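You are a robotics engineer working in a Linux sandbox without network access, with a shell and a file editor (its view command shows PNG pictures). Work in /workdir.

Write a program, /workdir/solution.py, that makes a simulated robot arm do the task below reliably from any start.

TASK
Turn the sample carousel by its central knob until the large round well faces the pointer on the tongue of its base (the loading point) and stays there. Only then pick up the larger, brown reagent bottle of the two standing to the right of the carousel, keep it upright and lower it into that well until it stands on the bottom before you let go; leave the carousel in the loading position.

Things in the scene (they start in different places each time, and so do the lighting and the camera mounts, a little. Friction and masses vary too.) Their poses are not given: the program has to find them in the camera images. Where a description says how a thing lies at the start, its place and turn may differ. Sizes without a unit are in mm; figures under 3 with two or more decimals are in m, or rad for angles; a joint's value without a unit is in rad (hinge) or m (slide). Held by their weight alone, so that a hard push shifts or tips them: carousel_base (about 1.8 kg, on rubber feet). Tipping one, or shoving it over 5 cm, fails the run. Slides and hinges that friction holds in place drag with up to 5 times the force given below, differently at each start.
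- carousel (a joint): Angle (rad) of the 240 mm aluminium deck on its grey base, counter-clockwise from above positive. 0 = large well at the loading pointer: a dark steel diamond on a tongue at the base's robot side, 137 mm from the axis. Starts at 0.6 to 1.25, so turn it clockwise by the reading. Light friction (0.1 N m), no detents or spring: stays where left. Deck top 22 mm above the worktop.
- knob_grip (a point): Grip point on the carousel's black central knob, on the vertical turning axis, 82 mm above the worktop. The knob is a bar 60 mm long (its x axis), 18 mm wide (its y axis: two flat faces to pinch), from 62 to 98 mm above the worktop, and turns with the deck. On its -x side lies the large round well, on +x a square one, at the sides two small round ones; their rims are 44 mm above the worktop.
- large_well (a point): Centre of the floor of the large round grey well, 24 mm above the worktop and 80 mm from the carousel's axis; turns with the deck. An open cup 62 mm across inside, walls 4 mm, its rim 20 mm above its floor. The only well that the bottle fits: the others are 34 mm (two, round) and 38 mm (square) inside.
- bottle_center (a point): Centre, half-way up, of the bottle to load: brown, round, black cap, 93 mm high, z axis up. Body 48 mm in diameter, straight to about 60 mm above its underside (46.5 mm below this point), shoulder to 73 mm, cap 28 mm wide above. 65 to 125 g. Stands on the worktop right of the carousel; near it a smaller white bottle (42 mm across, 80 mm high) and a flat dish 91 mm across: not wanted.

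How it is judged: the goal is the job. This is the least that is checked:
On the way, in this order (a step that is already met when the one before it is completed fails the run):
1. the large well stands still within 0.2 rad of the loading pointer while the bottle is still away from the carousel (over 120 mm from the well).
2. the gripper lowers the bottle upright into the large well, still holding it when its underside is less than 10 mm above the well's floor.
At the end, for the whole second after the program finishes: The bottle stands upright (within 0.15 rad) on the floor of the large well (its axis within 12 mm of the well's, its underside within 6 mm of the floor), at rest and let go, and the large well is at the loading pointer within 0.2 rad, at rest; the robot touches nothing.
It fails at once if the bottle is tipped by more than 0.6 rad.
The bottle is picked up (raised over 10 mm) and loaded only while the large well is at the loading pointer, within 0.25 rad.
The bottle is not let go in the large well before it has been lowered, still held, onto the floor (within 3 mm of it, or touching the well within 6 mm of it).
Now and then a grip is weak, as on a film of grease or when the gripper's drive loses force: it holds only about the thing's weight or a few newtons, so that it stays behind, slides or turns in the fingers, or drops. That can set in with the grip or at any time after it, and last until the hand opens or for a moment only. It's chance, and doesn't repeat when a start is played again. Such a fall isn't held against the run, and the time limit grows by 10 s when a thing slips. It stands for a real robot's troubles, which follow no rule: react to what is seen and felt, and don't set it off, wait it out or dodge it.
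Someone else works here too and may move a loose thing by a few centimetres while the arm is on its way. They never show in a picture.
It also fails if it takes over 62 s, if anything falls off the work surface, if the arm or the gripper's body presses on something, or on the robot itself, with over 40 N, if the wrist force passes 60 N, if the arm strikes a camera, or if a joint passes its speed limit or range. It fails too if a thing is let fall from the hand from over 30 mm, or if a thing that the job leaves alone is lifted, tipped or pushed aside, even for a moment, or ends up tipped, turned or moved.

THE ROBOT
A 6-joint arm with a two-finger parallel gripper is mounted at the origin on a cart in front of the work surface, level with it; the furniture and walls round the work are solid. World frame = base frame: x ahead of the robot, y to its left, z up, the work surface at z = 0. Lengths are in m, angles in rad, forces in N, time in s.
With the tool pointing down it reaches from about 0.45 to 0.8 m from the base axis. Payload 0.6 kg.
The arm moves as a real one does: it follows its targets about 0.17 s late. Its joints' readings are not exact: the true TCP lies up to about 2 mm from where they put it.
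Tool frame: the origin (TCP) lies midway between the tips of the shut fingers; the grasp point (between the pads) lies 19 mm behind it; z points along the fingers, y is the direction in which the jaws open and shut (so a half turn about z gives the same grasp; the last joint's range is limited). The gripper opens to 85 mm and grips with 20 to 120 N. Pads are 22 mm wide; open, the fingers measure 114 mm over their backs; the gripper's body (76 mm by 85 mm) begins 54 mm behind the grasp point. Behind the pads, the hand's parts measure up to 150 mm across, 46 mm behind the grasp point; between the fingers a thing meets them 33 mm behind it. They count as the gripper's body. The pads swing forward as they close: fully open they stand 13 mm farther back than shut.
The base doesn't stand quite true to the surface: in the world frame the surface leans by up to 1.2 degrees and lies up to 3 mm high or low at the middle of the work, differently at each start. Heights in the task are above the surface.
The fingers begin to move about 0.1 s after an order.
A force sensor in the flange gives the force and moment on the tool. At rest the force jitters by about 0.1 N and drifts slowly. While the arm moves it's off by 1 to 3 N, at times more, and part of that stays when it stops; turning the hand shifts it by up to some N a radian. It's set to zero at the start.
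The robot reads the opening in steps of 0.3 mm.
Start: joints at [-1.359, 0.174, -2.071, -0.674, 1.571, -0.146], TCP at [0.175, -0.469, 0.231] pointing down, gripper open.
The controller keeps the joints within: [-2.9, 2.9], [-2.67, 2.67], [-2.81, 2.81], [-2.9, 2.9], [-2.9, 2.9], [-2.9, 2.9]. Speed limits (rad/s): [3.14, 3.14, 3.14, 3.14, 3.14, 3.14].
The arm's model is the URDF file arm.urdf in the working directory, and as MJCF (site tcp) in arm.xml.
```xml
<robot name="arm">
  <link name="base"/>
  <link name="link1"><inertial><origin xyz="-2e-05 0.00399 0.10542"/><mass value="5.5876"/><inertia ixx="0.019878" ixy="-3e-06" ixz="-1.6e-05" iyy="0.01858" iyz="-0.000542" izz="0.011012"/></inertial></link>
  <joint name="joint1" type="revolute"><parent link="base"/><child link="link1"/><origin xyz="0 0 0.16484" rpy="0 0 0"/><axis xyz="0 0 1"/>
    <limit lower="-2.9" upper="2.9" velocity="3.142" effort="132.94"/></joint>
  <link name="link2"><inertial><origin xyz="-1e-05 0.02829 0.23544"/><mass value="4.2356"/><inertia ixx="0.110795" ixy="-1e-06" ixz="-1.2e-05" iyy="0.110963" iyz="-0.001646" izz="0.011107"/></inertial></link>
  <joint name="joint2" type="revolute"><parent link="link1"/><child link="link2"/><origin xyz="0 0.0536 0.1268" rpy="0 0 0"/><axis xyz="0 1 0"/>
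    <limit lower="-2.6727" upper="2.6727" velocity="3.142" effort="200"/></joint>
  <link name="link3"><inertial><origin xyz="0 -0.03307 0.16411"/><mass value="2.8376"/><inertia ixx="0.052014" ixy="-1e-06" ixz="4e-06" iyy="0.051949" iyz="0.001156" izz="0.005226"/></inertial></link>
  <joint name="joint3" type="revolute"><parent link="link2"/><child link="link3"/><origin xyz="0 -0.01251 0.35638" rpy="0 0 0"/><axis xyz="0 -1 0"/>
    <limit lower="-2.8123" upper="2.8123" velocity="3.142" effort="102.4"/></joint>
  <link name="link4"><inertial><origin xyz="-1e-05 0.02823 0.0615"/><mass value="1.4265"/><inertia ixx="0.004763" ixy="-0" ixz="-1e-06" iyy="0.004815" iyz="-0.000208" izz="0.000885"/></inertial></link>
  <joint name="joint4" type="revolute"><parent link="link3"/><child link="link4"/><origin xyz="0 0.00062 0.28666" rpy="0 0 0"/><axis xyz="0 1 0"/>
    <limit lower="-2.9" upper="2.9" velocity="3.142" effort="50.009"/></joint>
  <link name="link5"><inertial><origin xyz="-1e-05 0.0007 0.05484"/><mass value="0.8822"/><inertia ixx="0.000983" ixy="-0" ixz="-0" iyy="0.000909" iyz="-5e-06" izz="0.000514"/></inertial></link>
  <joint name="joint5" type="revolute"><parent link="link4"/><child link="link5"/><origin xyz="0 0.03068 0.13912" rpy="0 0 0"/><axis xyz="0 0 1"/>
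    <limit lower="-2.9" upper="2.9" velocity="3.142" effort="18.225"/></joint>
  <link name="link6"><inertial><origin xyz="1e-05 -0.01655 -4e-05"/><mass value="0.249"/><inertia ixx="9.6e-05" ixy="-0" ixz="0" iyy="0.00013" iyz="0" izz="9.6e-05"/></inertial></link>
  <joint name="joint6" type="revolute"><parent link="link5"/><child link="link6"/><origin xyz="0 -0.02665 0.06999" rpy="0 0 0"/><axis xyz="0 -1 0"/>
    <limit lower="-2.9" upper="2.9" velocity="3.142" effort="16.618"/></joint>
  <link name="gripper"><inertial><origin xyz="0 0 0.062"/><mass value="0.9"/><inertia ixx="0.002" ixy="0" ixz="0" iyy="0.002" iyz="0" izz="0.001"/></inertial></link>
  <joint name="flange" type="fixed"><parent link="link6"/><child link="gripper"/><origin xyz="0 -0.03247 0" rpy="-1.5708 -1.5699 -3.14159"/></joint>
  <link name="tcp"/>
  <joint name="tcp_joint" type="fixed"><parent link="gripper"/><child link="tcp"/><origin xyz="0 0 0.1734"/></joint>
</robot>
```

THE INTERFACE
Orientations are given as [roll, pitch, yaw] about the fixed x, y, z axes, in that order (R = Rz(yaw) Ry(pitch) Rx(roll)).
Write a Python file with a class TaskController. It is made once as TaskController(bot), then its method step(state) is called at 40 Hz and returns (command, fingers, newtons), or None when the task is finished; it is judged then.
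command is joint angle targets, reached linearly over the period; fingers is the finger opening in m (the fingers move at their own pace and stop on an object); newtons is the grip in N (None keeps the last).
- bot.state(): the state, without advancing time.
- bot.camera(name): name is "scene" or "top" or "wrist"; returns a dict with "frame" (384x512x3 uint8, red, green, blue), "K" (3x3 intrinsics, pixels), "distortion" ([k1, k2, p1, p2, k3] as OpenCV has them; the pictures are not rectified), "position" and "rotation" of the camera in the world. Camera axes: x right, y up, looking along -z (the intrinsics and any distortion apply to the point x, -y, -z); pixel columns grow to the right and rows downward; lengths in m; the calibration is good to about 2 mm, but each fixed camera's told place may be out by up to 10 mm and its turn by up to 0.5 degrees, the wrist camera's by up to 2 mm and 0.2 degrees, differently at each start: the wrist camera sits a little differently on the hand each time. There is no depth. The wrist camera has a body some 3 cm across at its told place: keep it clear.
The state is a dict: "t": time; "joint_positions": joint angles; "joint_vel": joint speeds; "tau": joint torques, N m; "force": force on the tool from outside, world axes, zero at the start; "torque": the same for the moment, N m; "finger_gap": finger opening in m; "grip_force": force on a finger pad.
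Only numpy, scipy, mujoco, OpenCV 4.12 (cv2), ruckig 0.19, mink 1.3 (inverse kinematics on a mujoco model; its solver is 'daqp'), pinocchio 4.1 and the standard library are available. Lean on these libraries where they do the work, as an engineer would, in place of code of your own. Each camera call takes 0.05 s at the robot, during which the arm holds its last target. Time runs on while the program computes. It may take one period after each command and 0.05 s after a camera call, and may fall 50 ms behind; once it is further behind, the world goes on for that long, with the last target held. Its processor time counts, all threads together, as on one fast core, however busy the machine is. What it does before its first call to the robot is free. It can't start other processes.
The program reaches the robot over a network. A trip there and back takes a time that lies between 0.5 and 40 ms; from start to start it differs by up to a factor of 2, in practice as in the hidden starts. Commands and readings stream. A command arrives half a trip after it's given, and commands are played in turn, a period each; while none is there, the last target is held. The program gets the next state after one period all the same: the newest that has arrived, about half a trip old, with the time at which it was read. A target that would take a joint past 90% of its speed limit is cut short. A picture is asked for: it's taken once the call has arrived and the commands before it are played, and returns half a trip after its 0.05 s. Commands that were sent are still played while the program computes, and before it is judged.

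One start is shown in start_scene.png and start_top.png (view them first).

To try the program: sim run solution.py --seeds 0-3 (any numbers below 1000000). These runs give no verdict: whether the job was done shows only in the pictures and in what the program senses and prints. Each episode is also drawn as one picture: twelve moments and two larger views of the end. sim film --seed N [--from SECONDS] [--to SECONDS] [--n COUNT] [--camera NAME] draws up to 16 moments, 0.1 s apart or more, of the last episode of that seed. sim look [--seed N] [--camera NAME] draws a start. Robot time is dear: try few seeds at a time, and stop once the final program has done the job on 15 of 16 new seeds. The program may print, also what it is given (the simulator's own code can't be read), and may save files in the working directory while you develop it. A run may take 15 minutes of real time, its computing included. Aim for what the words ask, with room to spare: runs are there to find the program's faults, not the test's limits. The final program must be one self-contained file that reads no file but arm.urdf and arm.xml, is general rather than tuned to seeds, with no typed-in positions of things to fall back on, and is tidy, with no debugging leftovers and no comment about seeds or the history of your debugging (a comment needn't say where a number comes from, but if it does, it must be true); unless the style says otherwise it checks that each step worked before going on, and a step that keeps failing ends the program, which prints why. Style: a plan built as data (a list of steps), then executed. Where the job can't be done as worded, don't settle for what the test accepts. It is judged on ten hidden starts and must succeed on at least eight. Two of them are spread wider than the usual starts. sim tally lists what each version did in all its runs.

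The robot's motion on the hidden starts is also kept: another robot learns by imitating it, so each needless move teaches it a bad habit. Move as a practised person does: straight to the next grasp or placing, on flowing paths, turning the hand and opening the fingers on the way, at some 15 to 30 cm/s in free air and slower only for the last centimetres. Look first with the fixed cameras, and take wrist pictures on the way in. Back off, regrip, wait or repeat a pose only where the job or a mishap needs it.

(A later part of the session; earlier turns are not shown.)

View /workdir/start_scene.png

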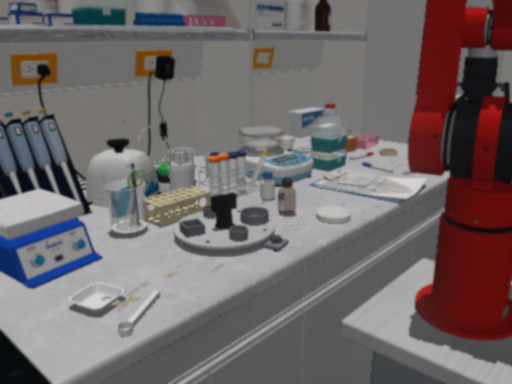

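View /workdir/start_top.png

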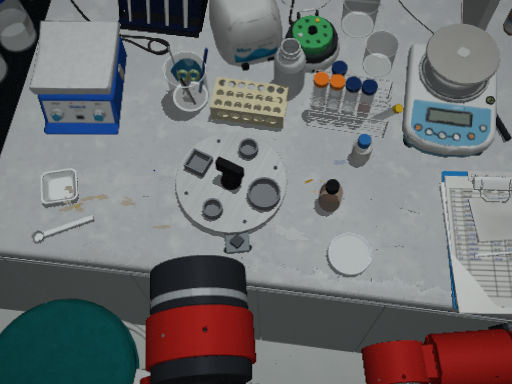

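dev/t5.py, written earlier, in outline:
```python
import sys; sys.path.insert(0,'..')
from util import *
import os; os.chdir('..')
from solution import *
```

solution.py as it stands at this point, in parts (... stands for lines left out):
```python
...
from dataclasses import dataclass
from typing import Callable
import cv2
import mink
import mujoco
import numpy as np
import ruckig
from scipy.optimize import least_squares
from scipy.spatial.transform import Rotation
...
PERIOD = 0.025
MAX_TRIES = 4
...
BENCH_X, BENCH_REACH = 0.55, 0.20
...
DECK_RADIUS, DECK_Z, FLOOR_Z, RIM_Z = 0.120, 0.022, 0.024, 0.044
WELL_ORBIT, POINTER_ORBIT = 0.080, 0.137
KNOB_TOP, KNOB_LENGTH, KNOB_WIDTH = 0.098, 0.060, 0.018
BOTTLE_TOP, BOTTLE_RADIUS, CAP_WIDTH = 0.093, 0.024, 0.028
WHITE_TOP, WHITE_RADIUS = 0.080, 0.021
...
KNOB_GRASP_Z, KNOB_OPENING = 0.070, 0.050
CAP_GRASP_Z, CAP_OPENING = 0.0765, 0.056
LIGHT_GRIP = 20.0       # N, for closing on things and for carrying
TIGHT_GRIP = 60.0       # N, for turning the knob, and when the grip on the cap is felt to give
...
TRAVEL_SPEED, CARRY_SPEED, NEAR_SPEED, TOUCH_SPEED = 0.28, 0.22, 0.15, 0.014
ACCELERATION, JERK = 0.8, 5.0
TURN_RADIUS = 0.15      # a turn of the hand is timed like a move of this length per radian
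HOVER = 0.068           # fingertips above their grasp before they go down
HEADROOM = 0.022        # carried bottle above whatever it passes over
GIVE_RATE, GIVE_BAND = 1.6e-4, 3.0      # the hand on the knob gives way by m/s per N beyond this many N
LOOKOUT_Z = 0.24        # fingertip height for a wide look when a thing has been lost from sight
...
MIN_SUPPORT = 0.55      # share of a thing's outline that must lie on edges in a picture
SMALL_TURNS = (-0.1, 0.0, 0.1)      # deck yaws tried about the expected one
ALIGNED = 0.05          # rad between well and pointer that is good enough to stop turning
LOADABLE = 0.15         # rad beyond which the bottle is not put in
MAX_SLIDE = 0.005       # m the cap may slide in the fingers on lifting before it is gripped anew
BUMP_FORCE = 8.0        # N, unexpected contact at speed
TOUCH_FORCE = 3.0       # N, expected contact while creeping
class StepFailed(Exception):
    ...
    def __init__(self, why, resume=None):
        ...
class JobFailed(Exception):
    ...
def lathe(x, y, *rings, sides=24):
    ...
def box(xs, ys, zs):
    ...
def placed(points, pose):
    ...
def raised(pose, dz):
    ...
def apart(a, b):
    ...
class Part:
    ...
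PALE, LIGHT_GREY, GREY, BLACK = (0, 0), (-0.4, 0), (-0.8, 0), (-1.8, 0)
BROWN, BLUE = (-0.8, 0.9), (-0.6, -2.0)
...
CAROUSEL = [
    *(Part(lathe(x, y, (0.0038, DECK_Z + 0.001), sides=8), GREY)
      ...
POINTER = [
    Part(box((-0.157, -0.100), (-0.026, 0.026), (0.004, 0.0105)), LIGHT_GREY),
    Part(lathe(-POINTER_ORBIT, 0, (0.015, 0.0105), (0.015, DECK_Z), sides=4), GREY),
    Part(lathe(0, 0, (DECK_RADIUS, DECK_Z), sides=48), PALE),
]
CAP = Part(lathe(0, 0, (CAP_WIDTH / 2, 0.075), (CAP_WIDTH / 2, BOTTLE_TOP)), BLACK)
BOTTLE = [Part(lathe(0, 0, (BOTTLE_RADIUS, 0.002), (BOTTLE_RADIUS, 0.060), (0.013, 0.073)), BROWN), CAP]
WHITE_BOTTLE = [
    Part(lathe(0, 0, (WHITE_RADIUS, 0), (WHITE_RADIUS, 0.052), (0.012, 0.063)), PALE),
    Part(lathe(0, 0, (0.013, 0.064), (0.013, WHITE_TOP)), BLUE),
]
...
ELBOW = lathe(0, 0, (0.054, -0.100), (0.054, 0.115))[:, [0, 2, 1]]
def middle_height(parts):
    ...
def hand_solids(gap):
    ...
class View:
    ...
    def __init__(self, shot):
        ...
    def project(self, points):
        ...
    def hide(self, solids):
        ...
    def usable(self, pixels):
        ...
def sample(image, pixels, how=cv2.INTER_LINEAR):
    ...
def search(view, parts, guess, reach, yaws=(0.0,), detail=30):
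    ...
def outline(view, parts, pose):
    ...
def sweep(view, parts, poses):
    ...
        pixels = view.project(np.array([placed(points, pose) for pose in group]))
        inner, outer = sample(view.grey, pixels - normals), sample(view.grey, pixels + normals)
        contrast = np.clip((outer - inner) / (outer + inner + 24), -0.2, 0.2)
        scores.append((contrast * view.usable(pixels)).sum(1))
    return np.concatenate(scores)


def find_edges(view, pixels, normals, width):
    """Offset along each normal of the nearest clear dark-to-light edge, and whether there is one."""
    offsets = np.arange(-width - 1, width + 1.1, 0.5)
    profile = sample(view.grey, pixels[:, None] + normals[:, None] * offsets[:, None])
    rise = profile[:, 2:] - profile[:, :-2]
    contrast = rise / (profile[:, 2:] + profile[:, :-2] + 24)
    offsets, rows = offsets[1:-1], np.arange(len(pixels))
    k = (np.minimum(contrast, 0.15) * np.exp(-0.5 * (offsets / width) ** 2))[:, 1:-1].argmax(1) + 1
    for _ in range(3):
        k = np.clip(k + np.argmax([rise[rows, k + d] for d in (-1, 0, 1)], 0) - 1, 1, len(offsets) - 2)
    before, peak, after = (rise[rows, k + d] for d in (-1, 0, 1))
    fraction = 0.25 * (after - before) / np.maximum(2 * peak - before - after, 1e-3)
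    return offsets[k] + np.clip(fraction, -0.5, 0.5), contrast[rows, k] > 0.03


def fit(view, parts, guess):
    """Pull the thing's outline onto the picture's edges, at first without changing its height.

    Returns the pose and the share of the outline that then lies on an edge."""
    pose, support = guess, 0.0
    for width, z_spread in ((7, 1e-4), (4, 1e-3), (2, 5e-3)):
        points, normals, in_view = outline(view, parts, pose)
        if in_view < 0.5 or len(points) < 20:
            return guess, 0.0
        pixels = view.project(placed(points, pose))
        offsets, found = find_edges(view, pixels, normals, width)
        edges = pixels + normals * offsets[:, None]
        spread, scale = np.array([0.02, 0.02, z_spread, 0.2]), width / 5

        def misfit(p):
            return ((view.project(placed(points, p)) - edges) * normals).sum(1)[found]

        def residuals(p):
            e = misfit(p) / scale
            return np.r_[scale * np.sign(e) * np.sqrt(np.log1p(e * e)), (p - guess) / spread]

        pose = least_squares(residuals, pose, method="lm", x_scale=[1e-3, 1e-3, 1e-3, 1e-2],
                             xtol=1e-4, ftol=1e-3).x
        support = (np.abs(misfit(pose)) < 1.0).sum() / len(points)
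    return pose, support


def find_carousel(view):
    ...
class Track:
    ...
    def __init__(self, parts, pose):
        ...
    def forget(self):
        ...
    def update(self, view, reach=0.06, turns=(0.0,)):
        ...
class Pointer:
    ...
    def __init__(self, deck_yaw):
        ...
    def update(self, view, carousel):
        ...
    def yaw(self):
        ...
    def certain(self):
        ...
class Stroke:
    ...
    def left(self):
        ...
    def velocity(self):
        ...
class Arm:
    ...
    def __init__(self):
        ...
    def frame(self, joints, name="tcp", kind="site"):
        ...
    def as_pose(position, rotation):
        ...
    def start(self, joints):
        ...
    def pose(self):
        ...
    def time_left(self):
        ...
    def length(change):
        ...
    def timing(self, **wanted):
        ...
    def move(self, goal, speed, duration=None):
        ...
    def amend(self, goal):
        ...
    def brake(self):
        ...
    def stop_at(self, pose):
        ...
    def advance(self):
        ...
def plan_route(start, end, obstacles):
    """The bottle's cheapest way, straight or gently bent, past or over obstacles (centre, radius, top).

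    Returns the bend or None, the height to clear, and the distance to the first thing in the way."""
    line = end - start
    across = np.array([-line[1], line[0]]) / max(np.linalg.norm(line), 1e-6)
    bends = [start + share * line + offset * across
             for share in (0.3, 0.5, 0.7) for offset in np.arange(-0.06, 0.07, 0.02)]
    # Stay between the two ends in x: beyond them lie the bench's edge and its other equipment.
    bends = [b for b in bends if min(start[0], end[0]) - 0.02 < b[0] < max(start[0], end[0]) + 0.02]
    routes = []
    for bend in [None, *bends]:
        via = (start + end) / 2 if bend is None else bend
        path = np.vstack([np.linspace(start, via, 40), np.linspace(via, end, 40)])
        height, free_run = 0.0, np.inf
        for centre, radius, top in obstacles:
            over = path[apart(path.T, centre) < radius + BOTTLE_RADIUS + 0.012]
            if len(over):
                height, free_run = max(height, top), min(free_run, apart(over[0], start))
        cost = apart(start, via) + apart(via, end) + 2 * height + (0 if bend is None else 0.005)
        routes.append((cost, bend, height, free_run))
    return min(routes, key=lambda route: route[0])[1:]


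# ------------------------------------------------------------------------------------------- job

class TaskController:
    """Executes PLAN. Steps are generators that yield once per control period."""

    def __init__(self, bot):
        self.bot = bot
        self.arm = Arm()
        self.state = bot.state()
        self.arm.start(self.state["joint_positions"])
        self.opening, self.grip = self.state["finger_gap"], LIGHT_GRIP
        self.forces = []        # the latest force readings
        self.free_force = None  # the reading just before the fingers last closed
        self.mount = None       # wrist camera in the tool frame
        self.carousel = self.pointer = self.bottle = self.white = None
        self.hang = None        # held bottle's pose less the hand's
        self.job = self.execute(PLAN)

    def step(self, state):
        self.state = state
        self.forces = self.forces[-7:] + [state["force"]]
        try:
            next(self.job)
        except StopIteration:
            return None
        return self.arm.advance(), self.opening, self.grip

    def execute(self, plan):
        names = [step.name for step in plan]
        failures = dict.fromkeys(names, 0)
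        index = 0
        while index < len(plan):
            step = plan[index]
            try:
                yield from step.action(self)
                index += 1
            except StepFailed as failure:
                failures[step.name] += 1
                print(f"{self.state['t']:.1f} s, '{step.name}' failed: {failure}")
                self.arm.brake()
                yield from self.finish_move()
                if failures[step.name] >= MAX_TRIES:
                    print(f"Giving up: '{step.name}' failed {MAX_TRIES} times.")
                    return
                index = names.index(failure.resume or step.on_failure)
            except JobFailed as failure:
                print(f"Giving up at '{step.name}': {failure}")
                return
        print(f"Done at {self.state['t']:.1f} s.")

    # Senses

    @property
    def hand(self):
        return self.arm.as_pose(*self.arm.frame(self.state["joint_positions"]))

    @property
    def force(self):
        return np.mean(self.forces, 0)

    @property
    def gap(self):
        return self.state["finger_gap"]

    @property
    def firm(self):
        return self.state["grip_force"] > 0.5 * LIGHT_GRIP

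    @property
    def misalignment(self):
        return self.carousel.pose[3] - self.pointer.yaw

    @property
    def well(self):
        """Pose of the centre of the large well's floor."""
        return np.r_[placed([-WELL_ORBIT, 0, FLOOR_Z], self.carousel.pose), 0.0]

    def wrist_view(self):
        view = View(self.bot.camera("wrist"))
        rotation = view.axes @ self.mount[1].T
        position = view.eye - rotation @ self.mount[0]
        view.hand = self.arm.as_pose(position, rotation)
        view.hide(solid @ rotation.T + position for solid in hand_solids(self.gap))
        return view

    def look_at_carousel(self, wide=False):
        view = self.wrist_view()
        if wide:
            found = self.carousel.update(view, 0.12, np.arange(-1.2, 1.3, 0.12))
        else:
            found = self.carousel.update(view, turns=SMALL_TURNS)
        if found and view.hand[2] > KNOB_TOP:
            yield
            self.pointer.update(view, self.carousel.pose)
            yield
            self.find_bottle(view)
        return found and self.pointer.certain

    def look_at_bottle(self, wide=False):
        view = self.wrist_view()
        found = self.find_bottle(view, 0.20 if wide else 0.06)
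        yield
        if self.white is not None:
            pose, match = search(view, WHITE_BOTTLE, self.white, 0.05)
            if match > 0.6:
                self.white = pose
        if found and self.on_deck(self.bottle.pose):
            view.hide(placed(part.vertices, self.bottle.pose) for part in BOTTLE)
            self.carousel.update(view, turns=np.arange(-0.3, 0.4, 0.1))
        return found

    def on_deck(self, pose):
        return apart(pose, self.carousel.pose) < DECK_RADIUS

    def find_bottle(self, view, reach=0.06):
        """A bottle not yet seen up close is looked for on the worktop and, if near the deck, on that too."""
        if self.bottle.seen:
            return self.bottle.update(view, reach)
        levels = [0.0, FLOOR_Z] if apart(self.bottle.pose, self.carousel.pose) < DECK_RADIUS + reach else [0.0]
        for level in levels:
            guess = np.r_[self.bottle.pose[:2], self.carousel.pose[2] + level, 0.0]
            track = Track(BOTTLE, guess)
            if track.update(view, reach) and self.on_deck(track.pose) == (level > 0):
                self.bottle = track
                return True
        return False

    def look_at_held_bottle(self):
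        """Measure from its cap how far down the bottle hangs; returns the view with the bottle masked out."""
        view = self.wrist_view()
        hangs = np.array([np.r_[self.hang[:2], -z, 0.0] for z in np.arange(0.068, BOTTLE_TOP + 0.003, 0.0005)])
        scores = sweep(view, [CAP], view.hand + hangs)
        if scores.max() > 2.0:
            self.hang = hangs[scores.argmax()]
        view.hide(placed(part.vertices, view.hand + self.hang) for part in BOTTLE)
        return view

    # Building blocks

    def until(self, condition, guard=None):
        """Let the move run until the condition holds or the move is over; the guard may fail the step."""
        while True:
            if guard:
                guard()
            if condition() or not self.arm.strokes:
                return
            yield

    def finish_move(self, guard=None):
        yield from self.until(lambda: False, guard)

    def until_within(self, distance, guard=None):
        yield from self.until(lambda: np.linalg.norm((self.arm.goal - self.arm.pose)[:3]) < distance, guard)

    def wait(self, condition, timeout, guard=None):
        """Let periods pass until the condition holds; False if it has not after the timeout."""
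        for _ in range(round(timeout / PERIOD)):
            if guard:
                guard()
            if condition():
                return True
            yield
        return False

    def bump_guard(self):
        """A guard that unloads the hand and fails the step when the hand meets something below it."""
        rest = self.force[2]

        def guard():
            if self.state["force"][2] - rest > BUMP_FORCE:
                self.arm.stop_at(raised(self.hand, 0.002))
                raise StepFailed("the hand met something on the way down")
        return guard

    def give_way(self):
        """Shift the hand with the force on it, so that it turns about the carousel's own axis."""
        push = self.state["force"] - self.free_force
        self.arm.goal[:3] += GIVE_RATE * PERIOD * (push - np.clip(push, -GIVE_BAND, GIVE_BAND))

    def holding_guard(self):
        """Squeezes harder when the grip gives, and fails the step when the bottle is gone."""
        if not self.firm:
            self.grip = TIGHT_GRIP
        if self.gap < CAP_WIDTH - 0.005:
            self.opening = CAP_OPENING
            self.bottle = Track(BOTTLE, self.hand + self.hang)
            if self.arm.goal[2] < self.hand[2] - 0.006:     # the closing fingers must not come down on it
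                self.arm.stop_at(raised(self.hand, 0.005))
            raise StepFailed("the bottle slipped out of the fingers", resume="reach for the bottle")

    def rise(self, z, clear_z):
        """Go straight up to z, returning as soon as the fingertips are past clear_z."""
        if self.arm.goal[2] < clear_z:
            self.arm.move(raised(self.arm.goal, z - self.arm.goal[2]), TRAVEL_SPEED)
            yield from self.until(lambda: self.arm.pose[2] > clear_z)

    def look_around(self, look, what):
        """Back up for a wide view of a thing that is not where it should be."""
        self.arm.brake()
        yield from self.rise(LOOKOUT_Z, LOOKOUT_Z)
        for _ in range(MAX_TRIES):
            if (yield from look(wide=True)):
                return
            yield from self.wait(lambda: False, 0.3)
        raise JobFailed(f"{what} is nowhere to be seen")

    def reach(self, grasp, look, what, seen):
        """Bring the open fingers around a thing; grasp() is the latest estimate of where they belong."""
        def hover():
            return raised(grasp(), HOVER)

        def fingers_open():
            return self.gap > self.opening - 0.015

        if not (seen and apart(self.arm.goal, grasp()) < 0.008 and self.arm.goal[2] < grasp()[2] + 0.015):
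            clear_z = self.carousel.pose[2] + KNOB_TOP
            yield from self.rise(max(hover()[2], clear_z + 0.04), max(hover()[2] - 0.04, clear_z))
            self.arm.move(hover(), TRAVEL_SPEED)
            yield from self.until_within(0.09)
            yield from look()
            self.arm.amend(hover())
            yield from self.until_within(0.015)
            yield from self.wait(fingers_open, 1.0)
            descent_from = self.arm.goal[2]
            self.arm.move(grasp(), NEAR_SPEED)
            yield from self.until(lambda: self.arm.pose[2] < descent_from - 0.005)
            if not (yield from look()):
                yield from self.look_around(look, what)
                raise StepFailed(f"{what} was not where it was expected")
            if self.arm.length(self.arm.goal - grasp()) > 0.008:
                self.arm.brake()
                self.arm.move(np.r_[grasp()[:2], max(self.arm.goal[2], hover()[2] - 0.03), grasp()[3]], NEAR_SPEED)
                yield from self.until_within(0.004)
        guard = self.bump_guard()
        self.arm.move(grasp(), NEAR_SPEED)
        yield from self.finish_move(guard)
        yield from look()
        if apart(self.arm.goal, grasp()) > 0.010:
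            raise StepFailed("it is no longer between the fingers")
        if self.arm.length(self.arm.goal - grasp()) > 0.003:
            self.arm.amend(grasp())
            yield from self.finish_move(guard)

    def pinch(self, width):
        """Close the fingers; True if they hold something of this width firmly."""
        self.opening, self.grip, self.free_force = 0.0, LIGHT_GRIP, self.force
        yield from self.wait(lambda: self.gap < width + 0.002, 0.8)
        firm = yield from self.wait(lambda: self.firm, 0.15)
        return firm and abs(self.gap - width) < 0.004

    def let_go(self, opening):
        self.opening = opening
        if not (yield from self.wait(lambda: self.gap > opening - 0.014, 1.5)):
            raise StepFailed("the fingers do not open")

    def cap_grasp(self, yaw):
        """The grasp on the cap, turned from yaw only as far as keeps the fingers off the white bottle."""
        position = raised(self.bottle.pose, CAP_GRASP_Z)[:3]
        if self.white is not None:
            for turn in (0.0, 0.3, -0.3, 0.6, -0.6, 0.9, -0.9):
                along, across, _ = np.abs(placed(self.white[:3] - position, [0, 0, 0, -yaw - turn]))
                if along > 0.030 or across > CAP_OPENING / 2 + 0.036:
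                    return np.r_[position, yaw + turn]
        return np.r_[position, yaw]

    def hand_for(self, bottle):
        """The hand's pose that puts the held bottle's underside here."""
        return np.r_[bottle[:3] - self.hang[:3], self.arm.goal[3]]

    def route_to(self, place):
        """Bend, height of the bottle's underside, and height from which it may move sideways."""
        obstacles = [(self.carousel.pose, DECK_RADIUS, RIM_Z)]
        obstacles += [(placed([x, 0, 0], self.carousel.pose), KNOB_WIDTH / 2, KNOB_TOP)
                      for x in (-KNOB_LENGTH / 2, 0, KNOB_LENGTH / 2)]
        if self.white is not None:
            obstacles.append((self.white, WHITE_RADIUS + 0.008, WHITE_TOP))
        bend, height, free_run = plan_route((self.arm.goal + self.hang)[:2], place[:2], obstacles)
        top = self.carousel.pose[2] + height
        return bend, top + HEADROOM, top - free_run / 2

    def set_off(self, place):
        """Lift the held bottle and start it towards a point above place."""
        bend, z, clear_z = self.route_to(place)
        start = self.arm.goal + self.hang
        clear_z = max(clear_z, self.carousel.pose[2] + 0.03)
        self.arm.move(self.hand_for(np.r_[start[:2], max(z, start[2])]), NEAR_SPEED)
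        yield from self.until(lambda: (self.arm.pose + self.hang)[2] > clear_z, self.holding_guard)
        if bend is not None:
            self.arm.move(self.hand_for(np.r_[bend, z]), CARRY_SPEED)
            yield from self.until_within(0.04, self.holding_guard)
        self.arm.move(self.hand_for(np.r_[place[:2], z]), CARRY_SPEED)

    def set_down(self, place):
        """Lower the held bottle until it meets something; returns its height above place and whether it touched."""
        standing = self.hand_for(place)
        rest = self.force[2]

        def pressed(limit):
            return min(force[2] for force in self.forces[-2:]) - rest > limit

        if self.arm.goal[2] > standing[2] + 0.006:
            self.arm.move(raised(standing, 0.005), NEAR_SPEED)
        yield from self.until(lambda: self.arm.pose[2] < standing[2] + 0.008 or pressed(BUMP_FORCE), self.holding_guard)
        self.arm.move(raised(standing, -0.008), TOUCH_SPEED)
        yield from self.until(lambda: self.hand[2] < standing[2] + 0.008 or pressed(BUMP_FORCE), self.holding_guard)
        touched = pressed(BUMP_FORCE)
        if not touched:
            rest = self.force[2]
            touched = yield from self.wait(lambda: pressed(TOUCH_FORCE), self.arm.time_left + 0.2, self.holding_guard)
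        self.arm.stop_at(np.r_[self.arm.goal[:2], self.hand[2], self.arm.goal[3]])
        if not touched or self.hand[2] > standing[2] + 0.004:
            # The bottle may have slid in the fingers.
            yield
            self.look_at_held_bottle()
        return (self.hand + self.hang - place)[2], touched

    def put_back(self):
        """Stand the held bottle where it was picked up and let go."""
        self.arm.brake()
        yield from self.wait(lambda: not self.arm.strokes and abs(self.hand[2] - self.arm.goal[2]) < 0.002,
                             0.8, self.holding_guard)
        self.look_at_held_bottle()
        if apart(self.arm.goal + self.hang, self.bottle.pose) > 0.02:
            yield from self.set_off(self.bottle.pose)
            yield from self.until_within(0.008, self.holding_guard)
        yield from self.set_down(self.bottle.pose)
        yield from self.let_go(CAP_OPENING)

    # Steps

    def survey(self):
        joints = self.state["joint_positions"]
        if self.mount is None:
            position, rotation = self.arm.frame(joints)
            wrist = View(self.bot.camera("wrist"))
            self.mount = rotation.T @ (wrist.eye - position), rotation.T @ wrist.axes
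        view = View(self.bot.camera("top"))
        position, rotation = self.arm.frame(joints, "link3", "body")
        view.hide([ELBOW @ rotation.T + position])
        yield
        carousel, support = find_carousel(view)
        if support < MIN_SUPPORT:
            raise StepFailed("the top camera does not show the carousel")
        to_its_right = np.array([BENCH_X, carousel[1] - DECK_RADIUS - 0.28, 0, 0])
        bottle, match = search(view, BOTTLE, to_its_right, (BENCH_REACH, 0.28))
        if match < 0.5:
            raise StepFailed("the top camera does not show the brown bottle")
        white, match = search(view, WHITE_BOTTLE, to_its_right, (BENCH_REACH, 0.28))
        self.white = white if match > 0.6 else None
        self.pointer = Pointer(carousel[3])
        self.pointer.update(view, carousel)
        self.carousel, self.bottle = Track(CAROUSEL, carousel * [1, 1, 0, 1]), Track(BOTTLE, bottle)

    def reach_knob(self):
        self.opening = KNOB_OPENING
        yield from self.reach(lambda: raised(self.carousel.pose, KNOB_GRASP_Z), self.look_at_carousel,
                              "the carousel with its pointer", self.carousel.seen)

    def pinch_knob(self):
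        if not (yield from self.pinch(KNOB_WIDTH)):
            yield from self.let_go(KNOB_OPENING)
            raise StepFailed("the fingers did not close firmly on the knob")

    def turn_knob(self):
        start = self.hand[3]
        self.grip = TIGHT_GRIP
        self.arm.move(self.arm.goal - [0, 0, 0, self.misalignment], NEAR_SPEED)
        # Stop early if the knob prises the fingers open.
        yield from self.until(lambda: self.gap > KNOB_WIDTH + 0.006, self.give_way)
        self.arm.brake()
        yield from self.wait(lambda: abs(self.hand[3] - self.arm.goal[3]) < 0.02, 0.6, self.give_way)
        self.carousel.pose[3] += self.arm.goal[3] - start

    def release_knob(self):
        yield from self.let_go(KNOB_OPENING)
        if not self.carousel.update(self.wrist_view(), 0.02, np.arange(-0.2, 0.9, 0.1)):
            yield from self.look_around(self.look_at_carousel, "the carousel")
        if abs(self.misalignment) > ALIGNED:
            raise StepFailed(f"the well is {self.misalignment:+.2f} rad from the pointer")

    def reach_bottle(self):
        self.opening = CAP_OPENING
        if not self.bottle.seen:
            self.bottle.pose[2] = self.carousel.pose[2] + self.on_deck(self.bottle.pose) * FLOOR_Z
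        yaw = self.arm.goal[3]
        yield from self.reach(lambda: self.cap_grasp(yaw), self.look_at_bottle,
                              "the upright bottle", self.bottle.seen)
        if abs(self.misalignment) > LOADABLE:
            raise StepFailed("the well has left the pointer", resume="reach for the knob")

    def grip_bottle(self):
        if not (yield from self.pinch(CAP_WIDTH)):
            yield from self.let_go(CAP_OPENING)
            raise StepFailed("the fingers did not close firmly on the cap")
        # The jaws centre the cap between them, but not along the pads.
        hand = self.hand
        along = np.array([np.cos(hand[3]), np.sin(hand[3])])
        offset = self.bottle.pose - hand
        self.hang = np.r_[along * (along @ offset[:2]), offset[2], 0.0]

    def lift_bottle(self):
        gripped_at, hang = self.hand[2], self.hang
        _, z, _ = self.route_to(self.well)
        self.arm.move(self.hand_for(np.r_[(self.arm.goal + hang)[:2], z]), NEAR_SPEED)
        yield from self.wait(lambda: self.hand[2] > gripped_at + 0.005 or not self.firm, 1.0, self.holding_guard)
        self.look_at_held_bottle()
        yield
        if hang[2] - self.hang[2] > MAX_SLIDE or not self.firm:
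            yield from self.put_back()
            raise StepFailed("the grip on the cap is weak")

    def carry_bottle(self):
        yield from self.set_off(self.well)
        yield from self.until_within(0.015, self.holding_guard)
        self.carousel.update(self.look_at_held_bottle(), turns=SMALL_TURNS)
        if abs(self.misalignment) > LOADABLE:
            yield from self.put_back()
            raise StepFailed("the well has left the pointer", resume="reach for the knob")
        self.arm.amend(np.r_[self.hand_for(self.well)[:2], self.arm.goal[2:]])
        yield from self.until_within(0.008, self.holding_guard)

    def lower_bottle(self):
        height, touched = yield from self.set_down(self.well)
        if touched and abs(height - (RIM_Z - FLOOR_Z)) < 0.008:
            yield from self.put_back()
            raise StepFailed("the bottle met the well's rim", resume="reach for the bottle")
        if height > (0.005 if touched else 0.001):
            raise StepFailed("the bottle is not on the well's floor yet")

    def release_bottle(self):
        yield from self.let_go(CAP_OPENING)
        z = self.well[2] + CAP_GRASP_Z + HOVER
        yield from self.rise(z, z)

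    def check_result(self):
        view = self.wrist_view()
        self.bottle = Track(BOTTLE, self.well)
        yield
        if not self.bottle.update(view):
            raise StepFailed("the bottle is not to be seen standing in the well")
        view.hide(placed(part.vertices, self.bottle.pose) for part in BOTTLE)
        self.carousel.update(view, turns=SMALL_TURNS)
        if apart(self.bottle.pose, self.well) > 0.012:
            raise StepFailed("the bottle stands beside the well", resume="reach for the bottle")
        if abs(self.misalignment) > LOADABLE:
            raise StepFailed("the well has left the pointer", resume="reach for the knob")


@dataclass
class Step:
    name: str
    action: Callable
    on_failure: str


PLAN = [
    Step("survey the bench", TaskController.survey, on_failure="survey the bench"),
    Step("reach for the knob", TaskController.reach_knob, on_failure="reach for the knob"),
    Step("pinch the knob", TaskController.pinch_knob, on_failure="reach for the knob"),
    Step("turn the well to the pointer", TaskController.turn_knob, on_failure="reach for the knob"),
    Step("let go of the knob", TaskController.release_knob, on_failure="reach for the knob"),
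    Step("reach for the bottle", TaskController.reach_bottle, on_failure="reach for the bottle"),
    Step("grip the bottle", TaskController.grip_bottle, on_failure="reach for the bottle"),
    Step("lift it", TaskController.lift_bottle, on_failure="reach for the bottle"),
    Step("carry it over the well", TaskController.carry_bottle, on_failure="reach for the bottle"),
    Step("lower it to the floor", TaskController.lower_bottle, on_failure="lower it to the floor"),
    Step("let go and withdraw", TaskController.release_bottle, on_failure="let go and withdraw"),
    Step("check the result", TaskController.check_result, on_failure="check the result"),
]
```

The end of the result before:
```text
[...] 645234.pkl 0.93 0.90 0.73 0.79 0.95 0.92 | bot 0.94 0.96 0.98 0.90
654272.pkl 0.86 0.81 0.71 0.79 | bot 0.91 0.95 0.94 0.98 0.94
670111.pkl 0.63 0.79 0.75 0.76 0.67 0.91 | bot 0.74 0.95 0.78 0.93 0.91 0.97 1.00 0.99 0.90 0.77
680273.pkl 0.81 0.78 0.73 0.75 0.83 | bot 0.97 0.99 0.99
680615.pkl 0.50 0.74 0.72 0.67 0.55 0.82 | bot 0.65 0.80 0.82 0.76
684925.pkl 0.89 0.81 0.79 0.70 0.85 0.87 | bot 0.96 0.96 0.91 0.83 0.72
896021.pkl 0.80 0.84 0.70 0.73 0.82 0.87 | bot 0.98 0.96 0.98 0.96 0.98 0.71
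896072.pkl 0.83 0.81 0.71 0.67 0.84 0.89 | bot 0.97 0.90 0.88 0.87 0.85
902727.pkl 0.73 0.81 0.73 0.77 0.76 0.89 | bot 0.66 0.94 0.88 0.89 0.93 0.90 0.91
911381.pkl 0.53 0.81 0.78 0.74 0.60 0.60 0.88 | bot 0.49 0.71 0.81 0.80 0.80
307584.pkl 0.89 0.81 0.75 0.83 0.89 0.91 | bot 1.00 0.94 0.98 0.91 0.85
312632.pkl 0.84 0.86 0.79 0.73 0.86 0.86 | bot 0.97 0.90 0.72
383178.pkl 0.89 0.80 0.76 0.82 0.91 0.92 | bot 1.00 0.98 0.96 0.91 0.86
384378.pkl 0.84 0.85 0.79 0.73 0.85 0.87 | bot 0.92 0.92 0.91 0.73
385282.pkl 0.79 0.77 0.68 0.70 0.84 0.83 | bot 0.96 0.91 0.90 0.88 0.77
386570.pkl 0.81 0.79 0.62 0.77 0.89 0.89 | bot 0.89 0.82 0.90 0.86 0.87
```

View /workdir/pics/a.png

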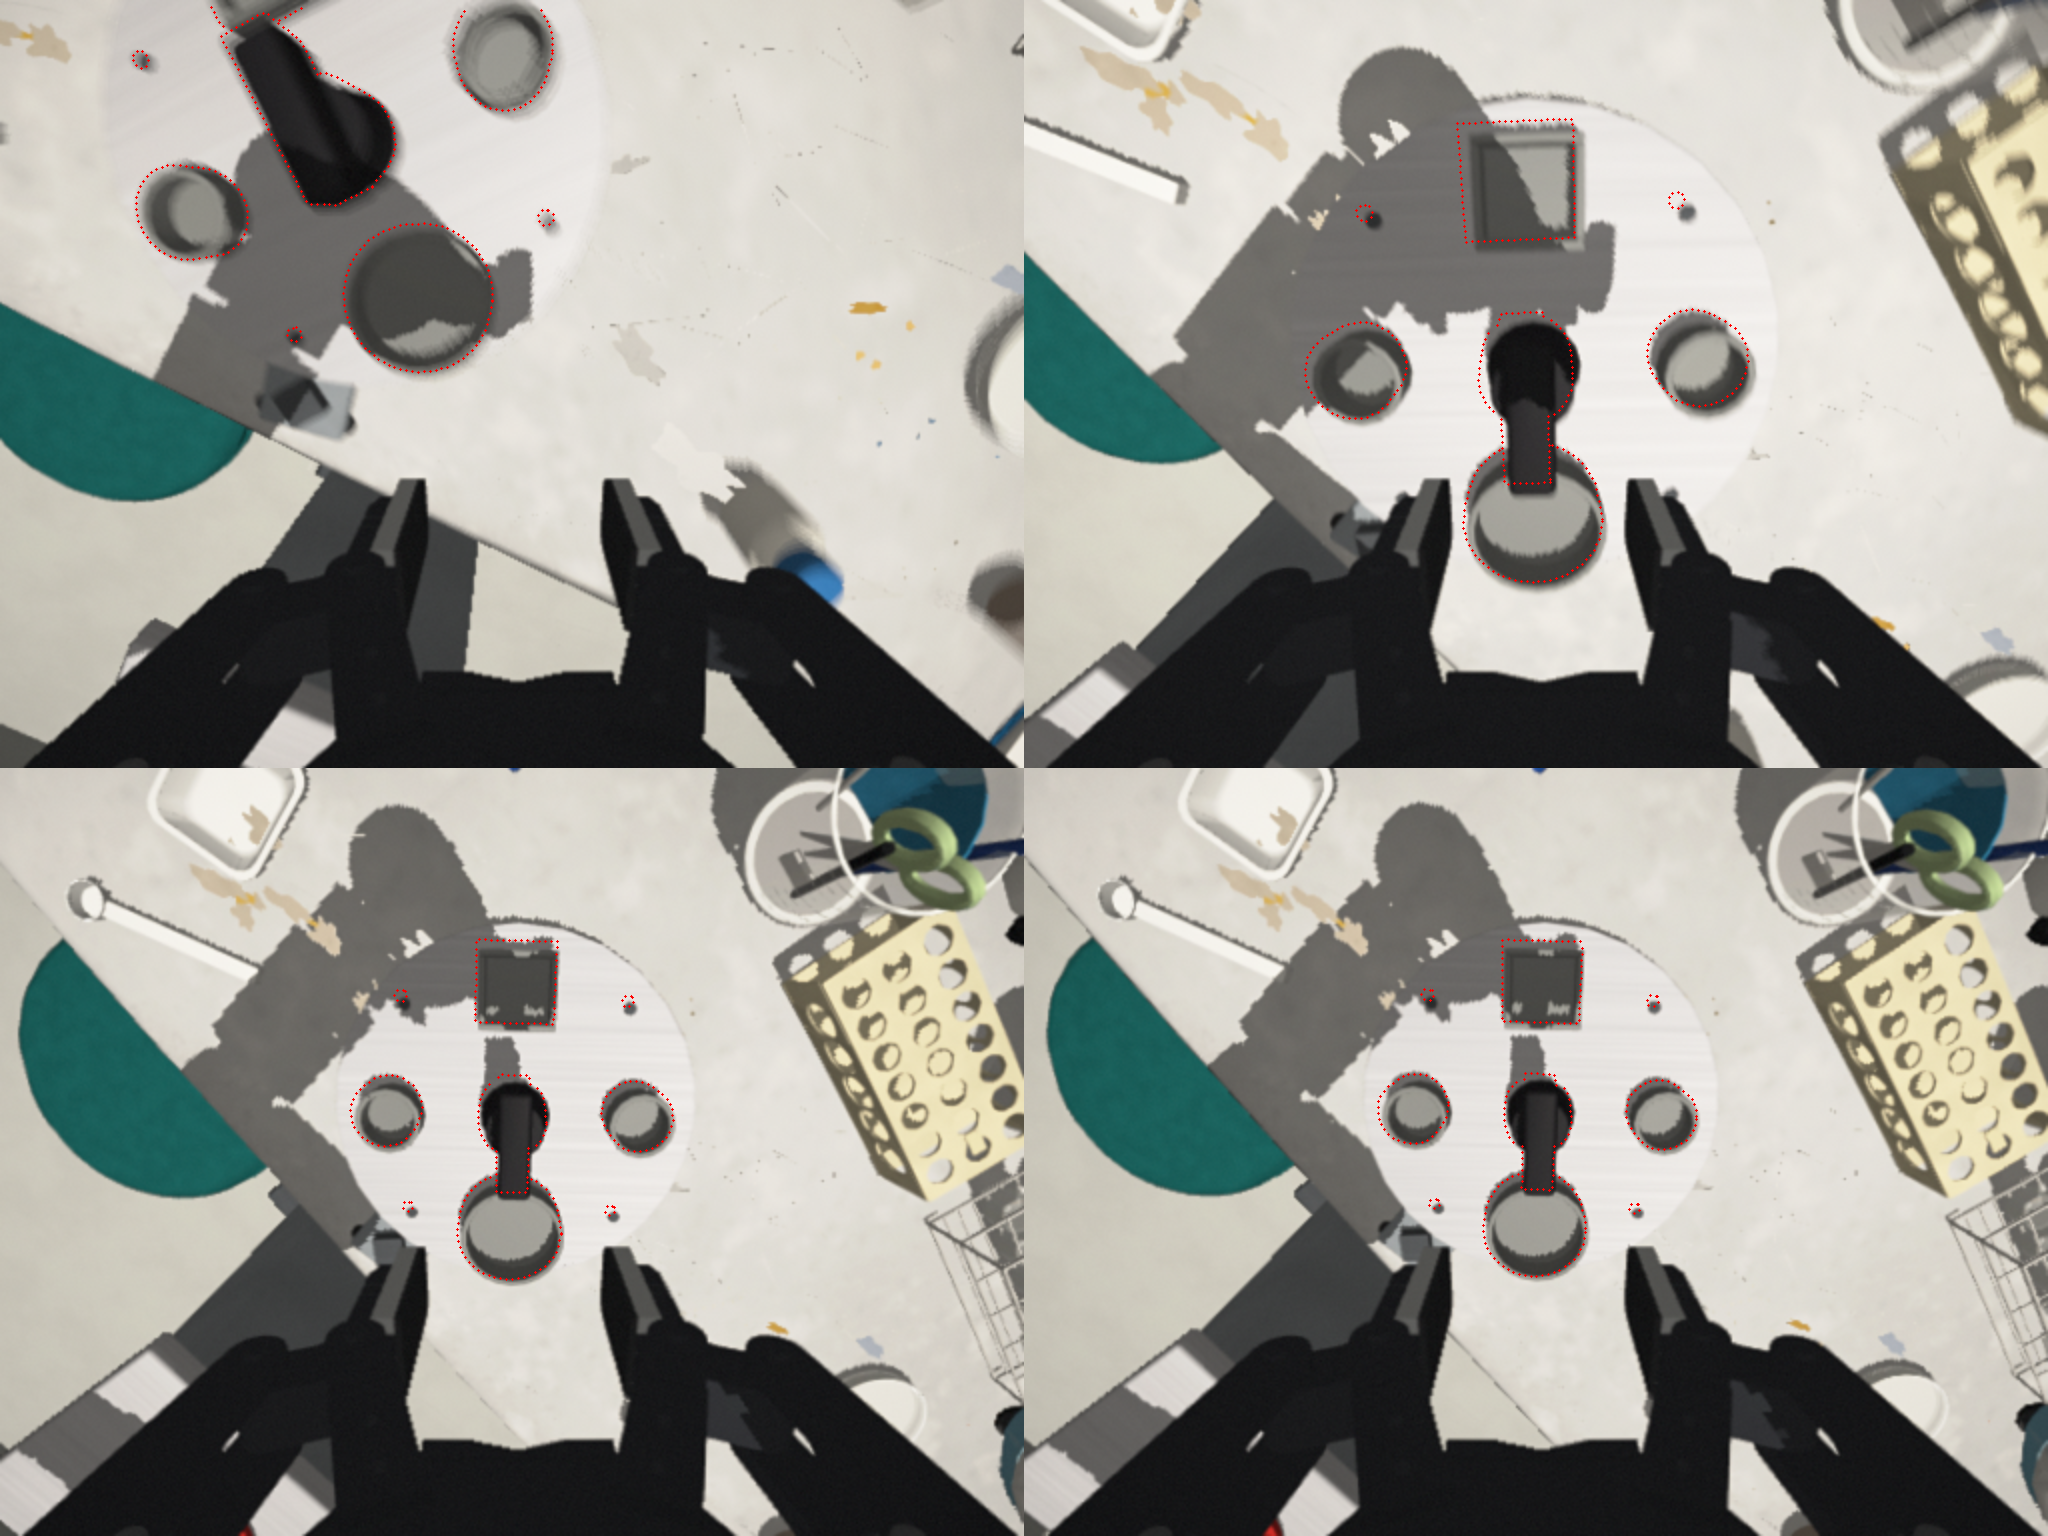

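```bash
cd /workdir; cp solution.py dev/old_solution.py; python - <<'E'
s=open('solution.py').read()
def rep(a,b):
    global s
    assert s.count(a)==1,a
    s=s.replace(a,b)
def between(a,b,new):
    global s
    i=s.index(a);j=s.index(b,i); s=s[:i]+new+s[j:]
rep('''def find_edges(view, pixels, normals, width):
    """Offset along each normal of the nearest clear dark-to-light edge, and whether there is one."""''',
'''def find_edges(view, pixels, normals, width, enough):
    """Offset along each normal of a near, strong dark-to-light edge, and whether there is one.

    Contrast beyond enough does not count in an edge's favour."""''')
rep("np.minimum(contrast, 0.15)","np.minimum(contrast, enough)")
between('def fit(','        edges = pixels','''def fit(view, parts, guess):
    """Pull the thing's outline onto the picture's edges; returns the pose and the share that then lies on one.

    The black parts go first, at the guessed height: unlike the others they cannot be taken for a shadow."""
    black = [part for part in parts if part.shade == BLACK]
    pose, support = guess, 0.0
    for chosen, width, enough, z_spread in ((black, 8, 1.0, 1e-4), (parts, 3, 0.15, 1e-3), (parts, 2, 0.15, 5e-3)):
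        points, normals, in_view = outline(view, chosen, pose)
        if in_view < 0.5 or len(points) < 8:
            return guess, 0.0
        pixels = view.project(placed(points, pose))
        offsets, found = find_edges(view, pixels, normals, width, enough)
''')
open('solution.py','w').write(s)
E
cd dev; cat > t9.py <<'E'
import old_solution as O
from t5 import *
import solution as N
rng=np.random.default_rng(0)
fs=sorted(glob.glob('data/run*')); A={}
for f in fs:
    log,pics,notes,V=views(f); line=f[-10:]
    for kind in ('car','bot'):
        tr=[n for n in notes if n[3]=='track' and n[4]==kind]
        if kind=='bot':
            T=[n[1] for n in notes if n[3]=='STEP' and n[4]=='grip the bottle'][0]; tr=[n for n in tr if n[1]<=T and n[5]][-2:]
        ref=np.array(tr[-1][6])/[1e3,1e3,1e3,1]
        for name,M in (('old',O),('new',N)):
            parts=M.CAROUSEL if kind=='car' else M.BOTTLE; E=[];S=[];r=np.random.default_rng(1)
            for n in tr:
                v=V[n[2]-2]; 
                if v.gap<.029: v.hide(placed(p.vertices,v.hand+log[v.i][4]) for p in BOTTLE)
                for k in range(3):
                    g=np.r_[ref[:3],n[6][3]]+r.normal(size=4)*[.0025,.0025,.002,.02]
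                    p,s=M.fit(v,parts,g); S.append(s)
                    if s>0: E.append(np.r_[apart(p,ref),abs(p[2]-ref[2])]*1e3)
            E=np.array(E); A.setdefault((kind,name),[]).append((E,S))
            line+=' | %s %s xy %.1f z %.1f s %.2f/%.2f'%(kind,name,*E.max(0),min(S),np.median(S))
    print(line)
for k,v in A.items():
    E=np.vstack([e for e,s in v]);S=np.concatenate([s for e,s in v]); print(k,np.percentile(E,[50,90,99],axis=0).T.tolist(),[round(float(x),2) for x in np.percentile(S,[1,5,25,50])])
E
python t9.py
```

```text
276106.pkl | car old xy 3.2 z 5.1 s 0.00/0.73 | car new xy 1.3 z 3.4 s 0.00/0.74 | bot old xy 0.4 z 0.9 s 0.85/0.86 | bot new xy 0.4 z 0.8 s 0.84/0.86
278302.pkl | car old xy 1.9 z 1.1 s 0.68/0.73 | car new xy 3.1 z 3.0 s 0.15/0.71 | bot old xy 1.0 z 2.3 s 0.84/0.88 | bot new xy 1.0 z 2.4 s 0.84/0.88
384412.pkl | car old xy 3.1 z 4.7 s 0.38/0.72 | car new xy 4.4 z 3.3 s 0.19/0.72 | bot old xy 0.3 z 0.6 s 0.86/0.87 | bot new xy 0.4 z 0.9 s 0.85/0.88
386053.pkl | car old xy 2.3 z 2.8 s 0.38/0.84 | car new xy 2.8 z 0.5 s 0.34/0.84 | bot old xy 1.2 z 1.8 s 0.83/0.89 | bot new xy 1.4 z 2.0 s 0.78/0.86
392326.pkl | car old xy 1.2 z 0.9 s 0.72/0.82 | car new xy 1.3 z 1.6 s 0.51/0.82 | bot old xy 1.1 z 2.0 s 0.86/0.92 | bot new xy 1.3 z 2.6 s 0.89/0.92
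397442.pkl | car old xy 3.5 z 2.4 s 0.39/0.75 | car new xy 3.7 z 2.5 s 0.17/0.74 | bot old xy 1.1 z 2.6 s 0.88/0.90 | bot new xy 1.1 z 2.7 s 0.88/0.89
415355.pkl | car old xy 2.0 z 3.5 s 0.39/0.82 | car new xy 2.2 z 3.1 s 0.15/0.80 | bot old xy 1.0 z 2.4 s 0.89/0.92 | bot new xy 0.9 z 2.3 s 0.87/0.92
418315.pkl | car old xy 2.6 z 3.6 s 0.38/0.79 | car new xy 2.5 z 2.6 s 0.39/0.79 | bot old xy 1.3 z 2.6 s 0.85/0.86 | bot new xy 1.1 z 2.1 s 0.85/0.86
422731.pkl | car old xy 0.7 z 1.2 s 0.73/0.82 | car new xy 3.1 z 1.5 s 0.40/0.83 | bot old xy 0.9 z 2.1 s 0.91/0.93 | bot new xy 1.0 z 2.1 s 0.90/0.94
439439.pkl | car old xy 3.4 z 5.7 s 0.38/0.84 | car new xy 3.6 z 4.4 s 0.36/0.85 | bot old xy 0.3 z 1.3 s 0.89/0.93 | bot new xy 0.3 z 1.2 s 0.88/0.93
643207.pkl | car old xy 1.1 z 1.3 s 0.58/0.79 | car new xy 1.5 z 2.4 s 0.17/0.79 | bot old xy 1.4 z 3.5 s 0.85/0.90 | bot new xy 1.4 z 3.4 s 0.86/0.89
645234.pkl | car old xy 0.7 z 0.7 s 0.72/0.91 | car new xy 2.5 z 2.4 s 0.40/0.91 | bot old xy 0.3 z 0.4 s 0.96/0.98 | bot new xy 0.4 z 0.6 s 0.96/0.97
654272.pkl | car old xy 1.0 z 0.5 s 0.70/0.80 | car new xy 1.0 z 0.6 s 0.69/0.81 | bot old xy 1.2 z 2.8 s 0.92/0.95 | bot new xy 1.2 z 2.8 s 0.91/0.93
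670111.pkl | car old xy 2.5 z 2.7 s 0.38/0.75 | car new xy 3.8 z 3.3 s 0.17/0.71 | bot old xy 0.9 z 1.6 s 0.88/0.92 | bot new xy 0.9 z 1.5 s 0.91/0.93
680273.pkl | car old xy 2.4 z 4.1 s 0.42/0.76 | car new xy 0.8 z 2.3 s 0.49/0.79 | bot old xy 0.3 z 0.7 s 0.97/0.98 | bot new xy 0.3 z 0.6 s 0.98/0.98
680615.pkl | car old xy 3.9 z 4.3 s 0.52/0.69 | car new xy 4.6 z 4.5 s 0.16/0.66 | bot old xy 1.6 z 3.7 s 0.78/0.80 | bot new xy 1.8 z 4.2 s 0.74/0.79
684925.pkl | car old xy 2.6 z 3.3 s 0.37/0.83 | car new xy 1.1 z 2.1 s 0.47/0.84 | bot old xy 0.4 z 0.4 s 0.83/0.87 | bot new xy 0.4 z 0.4 s 0.83/0.86
896021.pkl | car old xy 0.6 z 0.9 s 0.70/0.81 | car new xy 0.6 z 0.9 s 0.69/0.81 | bot old xy 0.5 z 1.1 s 0.94/0.96 | bot new xy 0.5 z 1.0 s 0.93/0.96
896072.pkl | car old xy 1.0 z 1.2 s 0.67/0.82 | car new xy 2.1 z 2.2 s 0.47/0.82 | bot old xy 0.7 z 2.2 s 0.85/0.88 | bot new xy 0.7 z 2.1 s 0.87/0.89
902727.pkl | car old xy 2.4 z 3.7 s 0.39/0.77 | car new xy 4.4 z 1.6 s 0.37/0.77 | bot old xy 1.0 z 2.0 s 0.86/0.92 | bot new xy 1.0 z 2.0 s 0.86/0.89
911381.pkl | car old xy 2.7 z 4.3 s 0.47/0.75 | car new xy 3.2 z 6.1 s 0.16/0.74 | bot old xy 1.9 z 4.7 s 0.74/0.82 | bot new xy 1.0 z 2.0 s 0.72/0.79
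307584.pkl | car old xy 1.1 z 0.8 s 0.55/0.85 | car new xy 1.1 z 4.9 s 0.18/0.85 | bot old xy 0.6 z 0.8 s 0.91/0.97 | bot new xy 0.6 z 0.7 s 0.92/0.96
312632.pkl | car old xy 2.2 z 3.5 s 0.40/0.85 | car new xy 1.0 z 0.8 s 0.72/0.85 | bot old xy 0.6 z 1.3 s 0.90/0.94 | bot new xy 0.7 z 1.5 s 0.90/0.93
383178.pkl | car old xy 1.3 z 1.1 s 0.55/0.86 | car new xy 1.3 z 0.6 s 0.60/0.85 | bot old xy 0.5 z 0.7 s 0.93/0.94 | bot new xy 0.5 z 0.9 s 0.92/0.94
384378.pkl | car old xy 0.9 z 0.9 s 0.72/0.84 | car new xy 0.9 z 5.6 s 0.50/0.84 | bot old xy 0.5 z 1.5 s 0.88/0.91 | bot new xy 0.5 z 1.6 s 0.89/0.90
385282.pkl | car old xy 1.5 z 0.9 s 0.69/0.77 | car new xy 2.7 z 2.7 s 0.30/0.79 | bot old xy 1.0 z 2.0 s 0.88/0.88 | bot new xy 1.1 z 2.1 s 0.82/0.87
386570.pkl | car old xy 2.5 z 4.0 s 0.41/0.80 | car new xy 2.4 z 2.1 s 0.36/0.81 | bot old xy 1.3 z 2.8 s 0.85/0.87 | bot new xy 1.5 z 3.2 s 0.85/0.88
705644.pkl | car old xy 4.0 z 6.4 s 0.45/0.57 | car new xy 4.0 z 5.5 s 0.41/0.69 | bot old xy 1.9 z 3.9 s 0.86/0.88 | bot new xy 1.7 z 3.6 s 0.85/0.87
('car', 'old') [[0.6671358637042932, 1.7123788889341016, 3.82464526256902], [0.46918968971075536, 2.116602745205657, 4.63954656907059]] [0.38, 0.51, 0.71, 0.79]
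('car', 'new') [[0.7041411910394842, 2.3450031879258924, 3.8964312045806704], [0.4881118292731069, 2.3414119072880744, 4.569153866410734]] [0.16, 0.36, 0.71, 0.79]
('bot', 'old') [[0.5824189790084228, 1.1708487117243034, 1.8666319683680652], [1.2238690936670282, 2.5238490033138206, 3.8136678864757787]] [0.77, 0.82, 0.87, 0.91]
('bot', 'new') [[0.5675747079974288, 1.121372966075394, 1.7135652125964194], [1.2797935762666972, 2.593159750275664, 3.556094195090848]] [0.76, 0.8, 0.87, 0.9]
```

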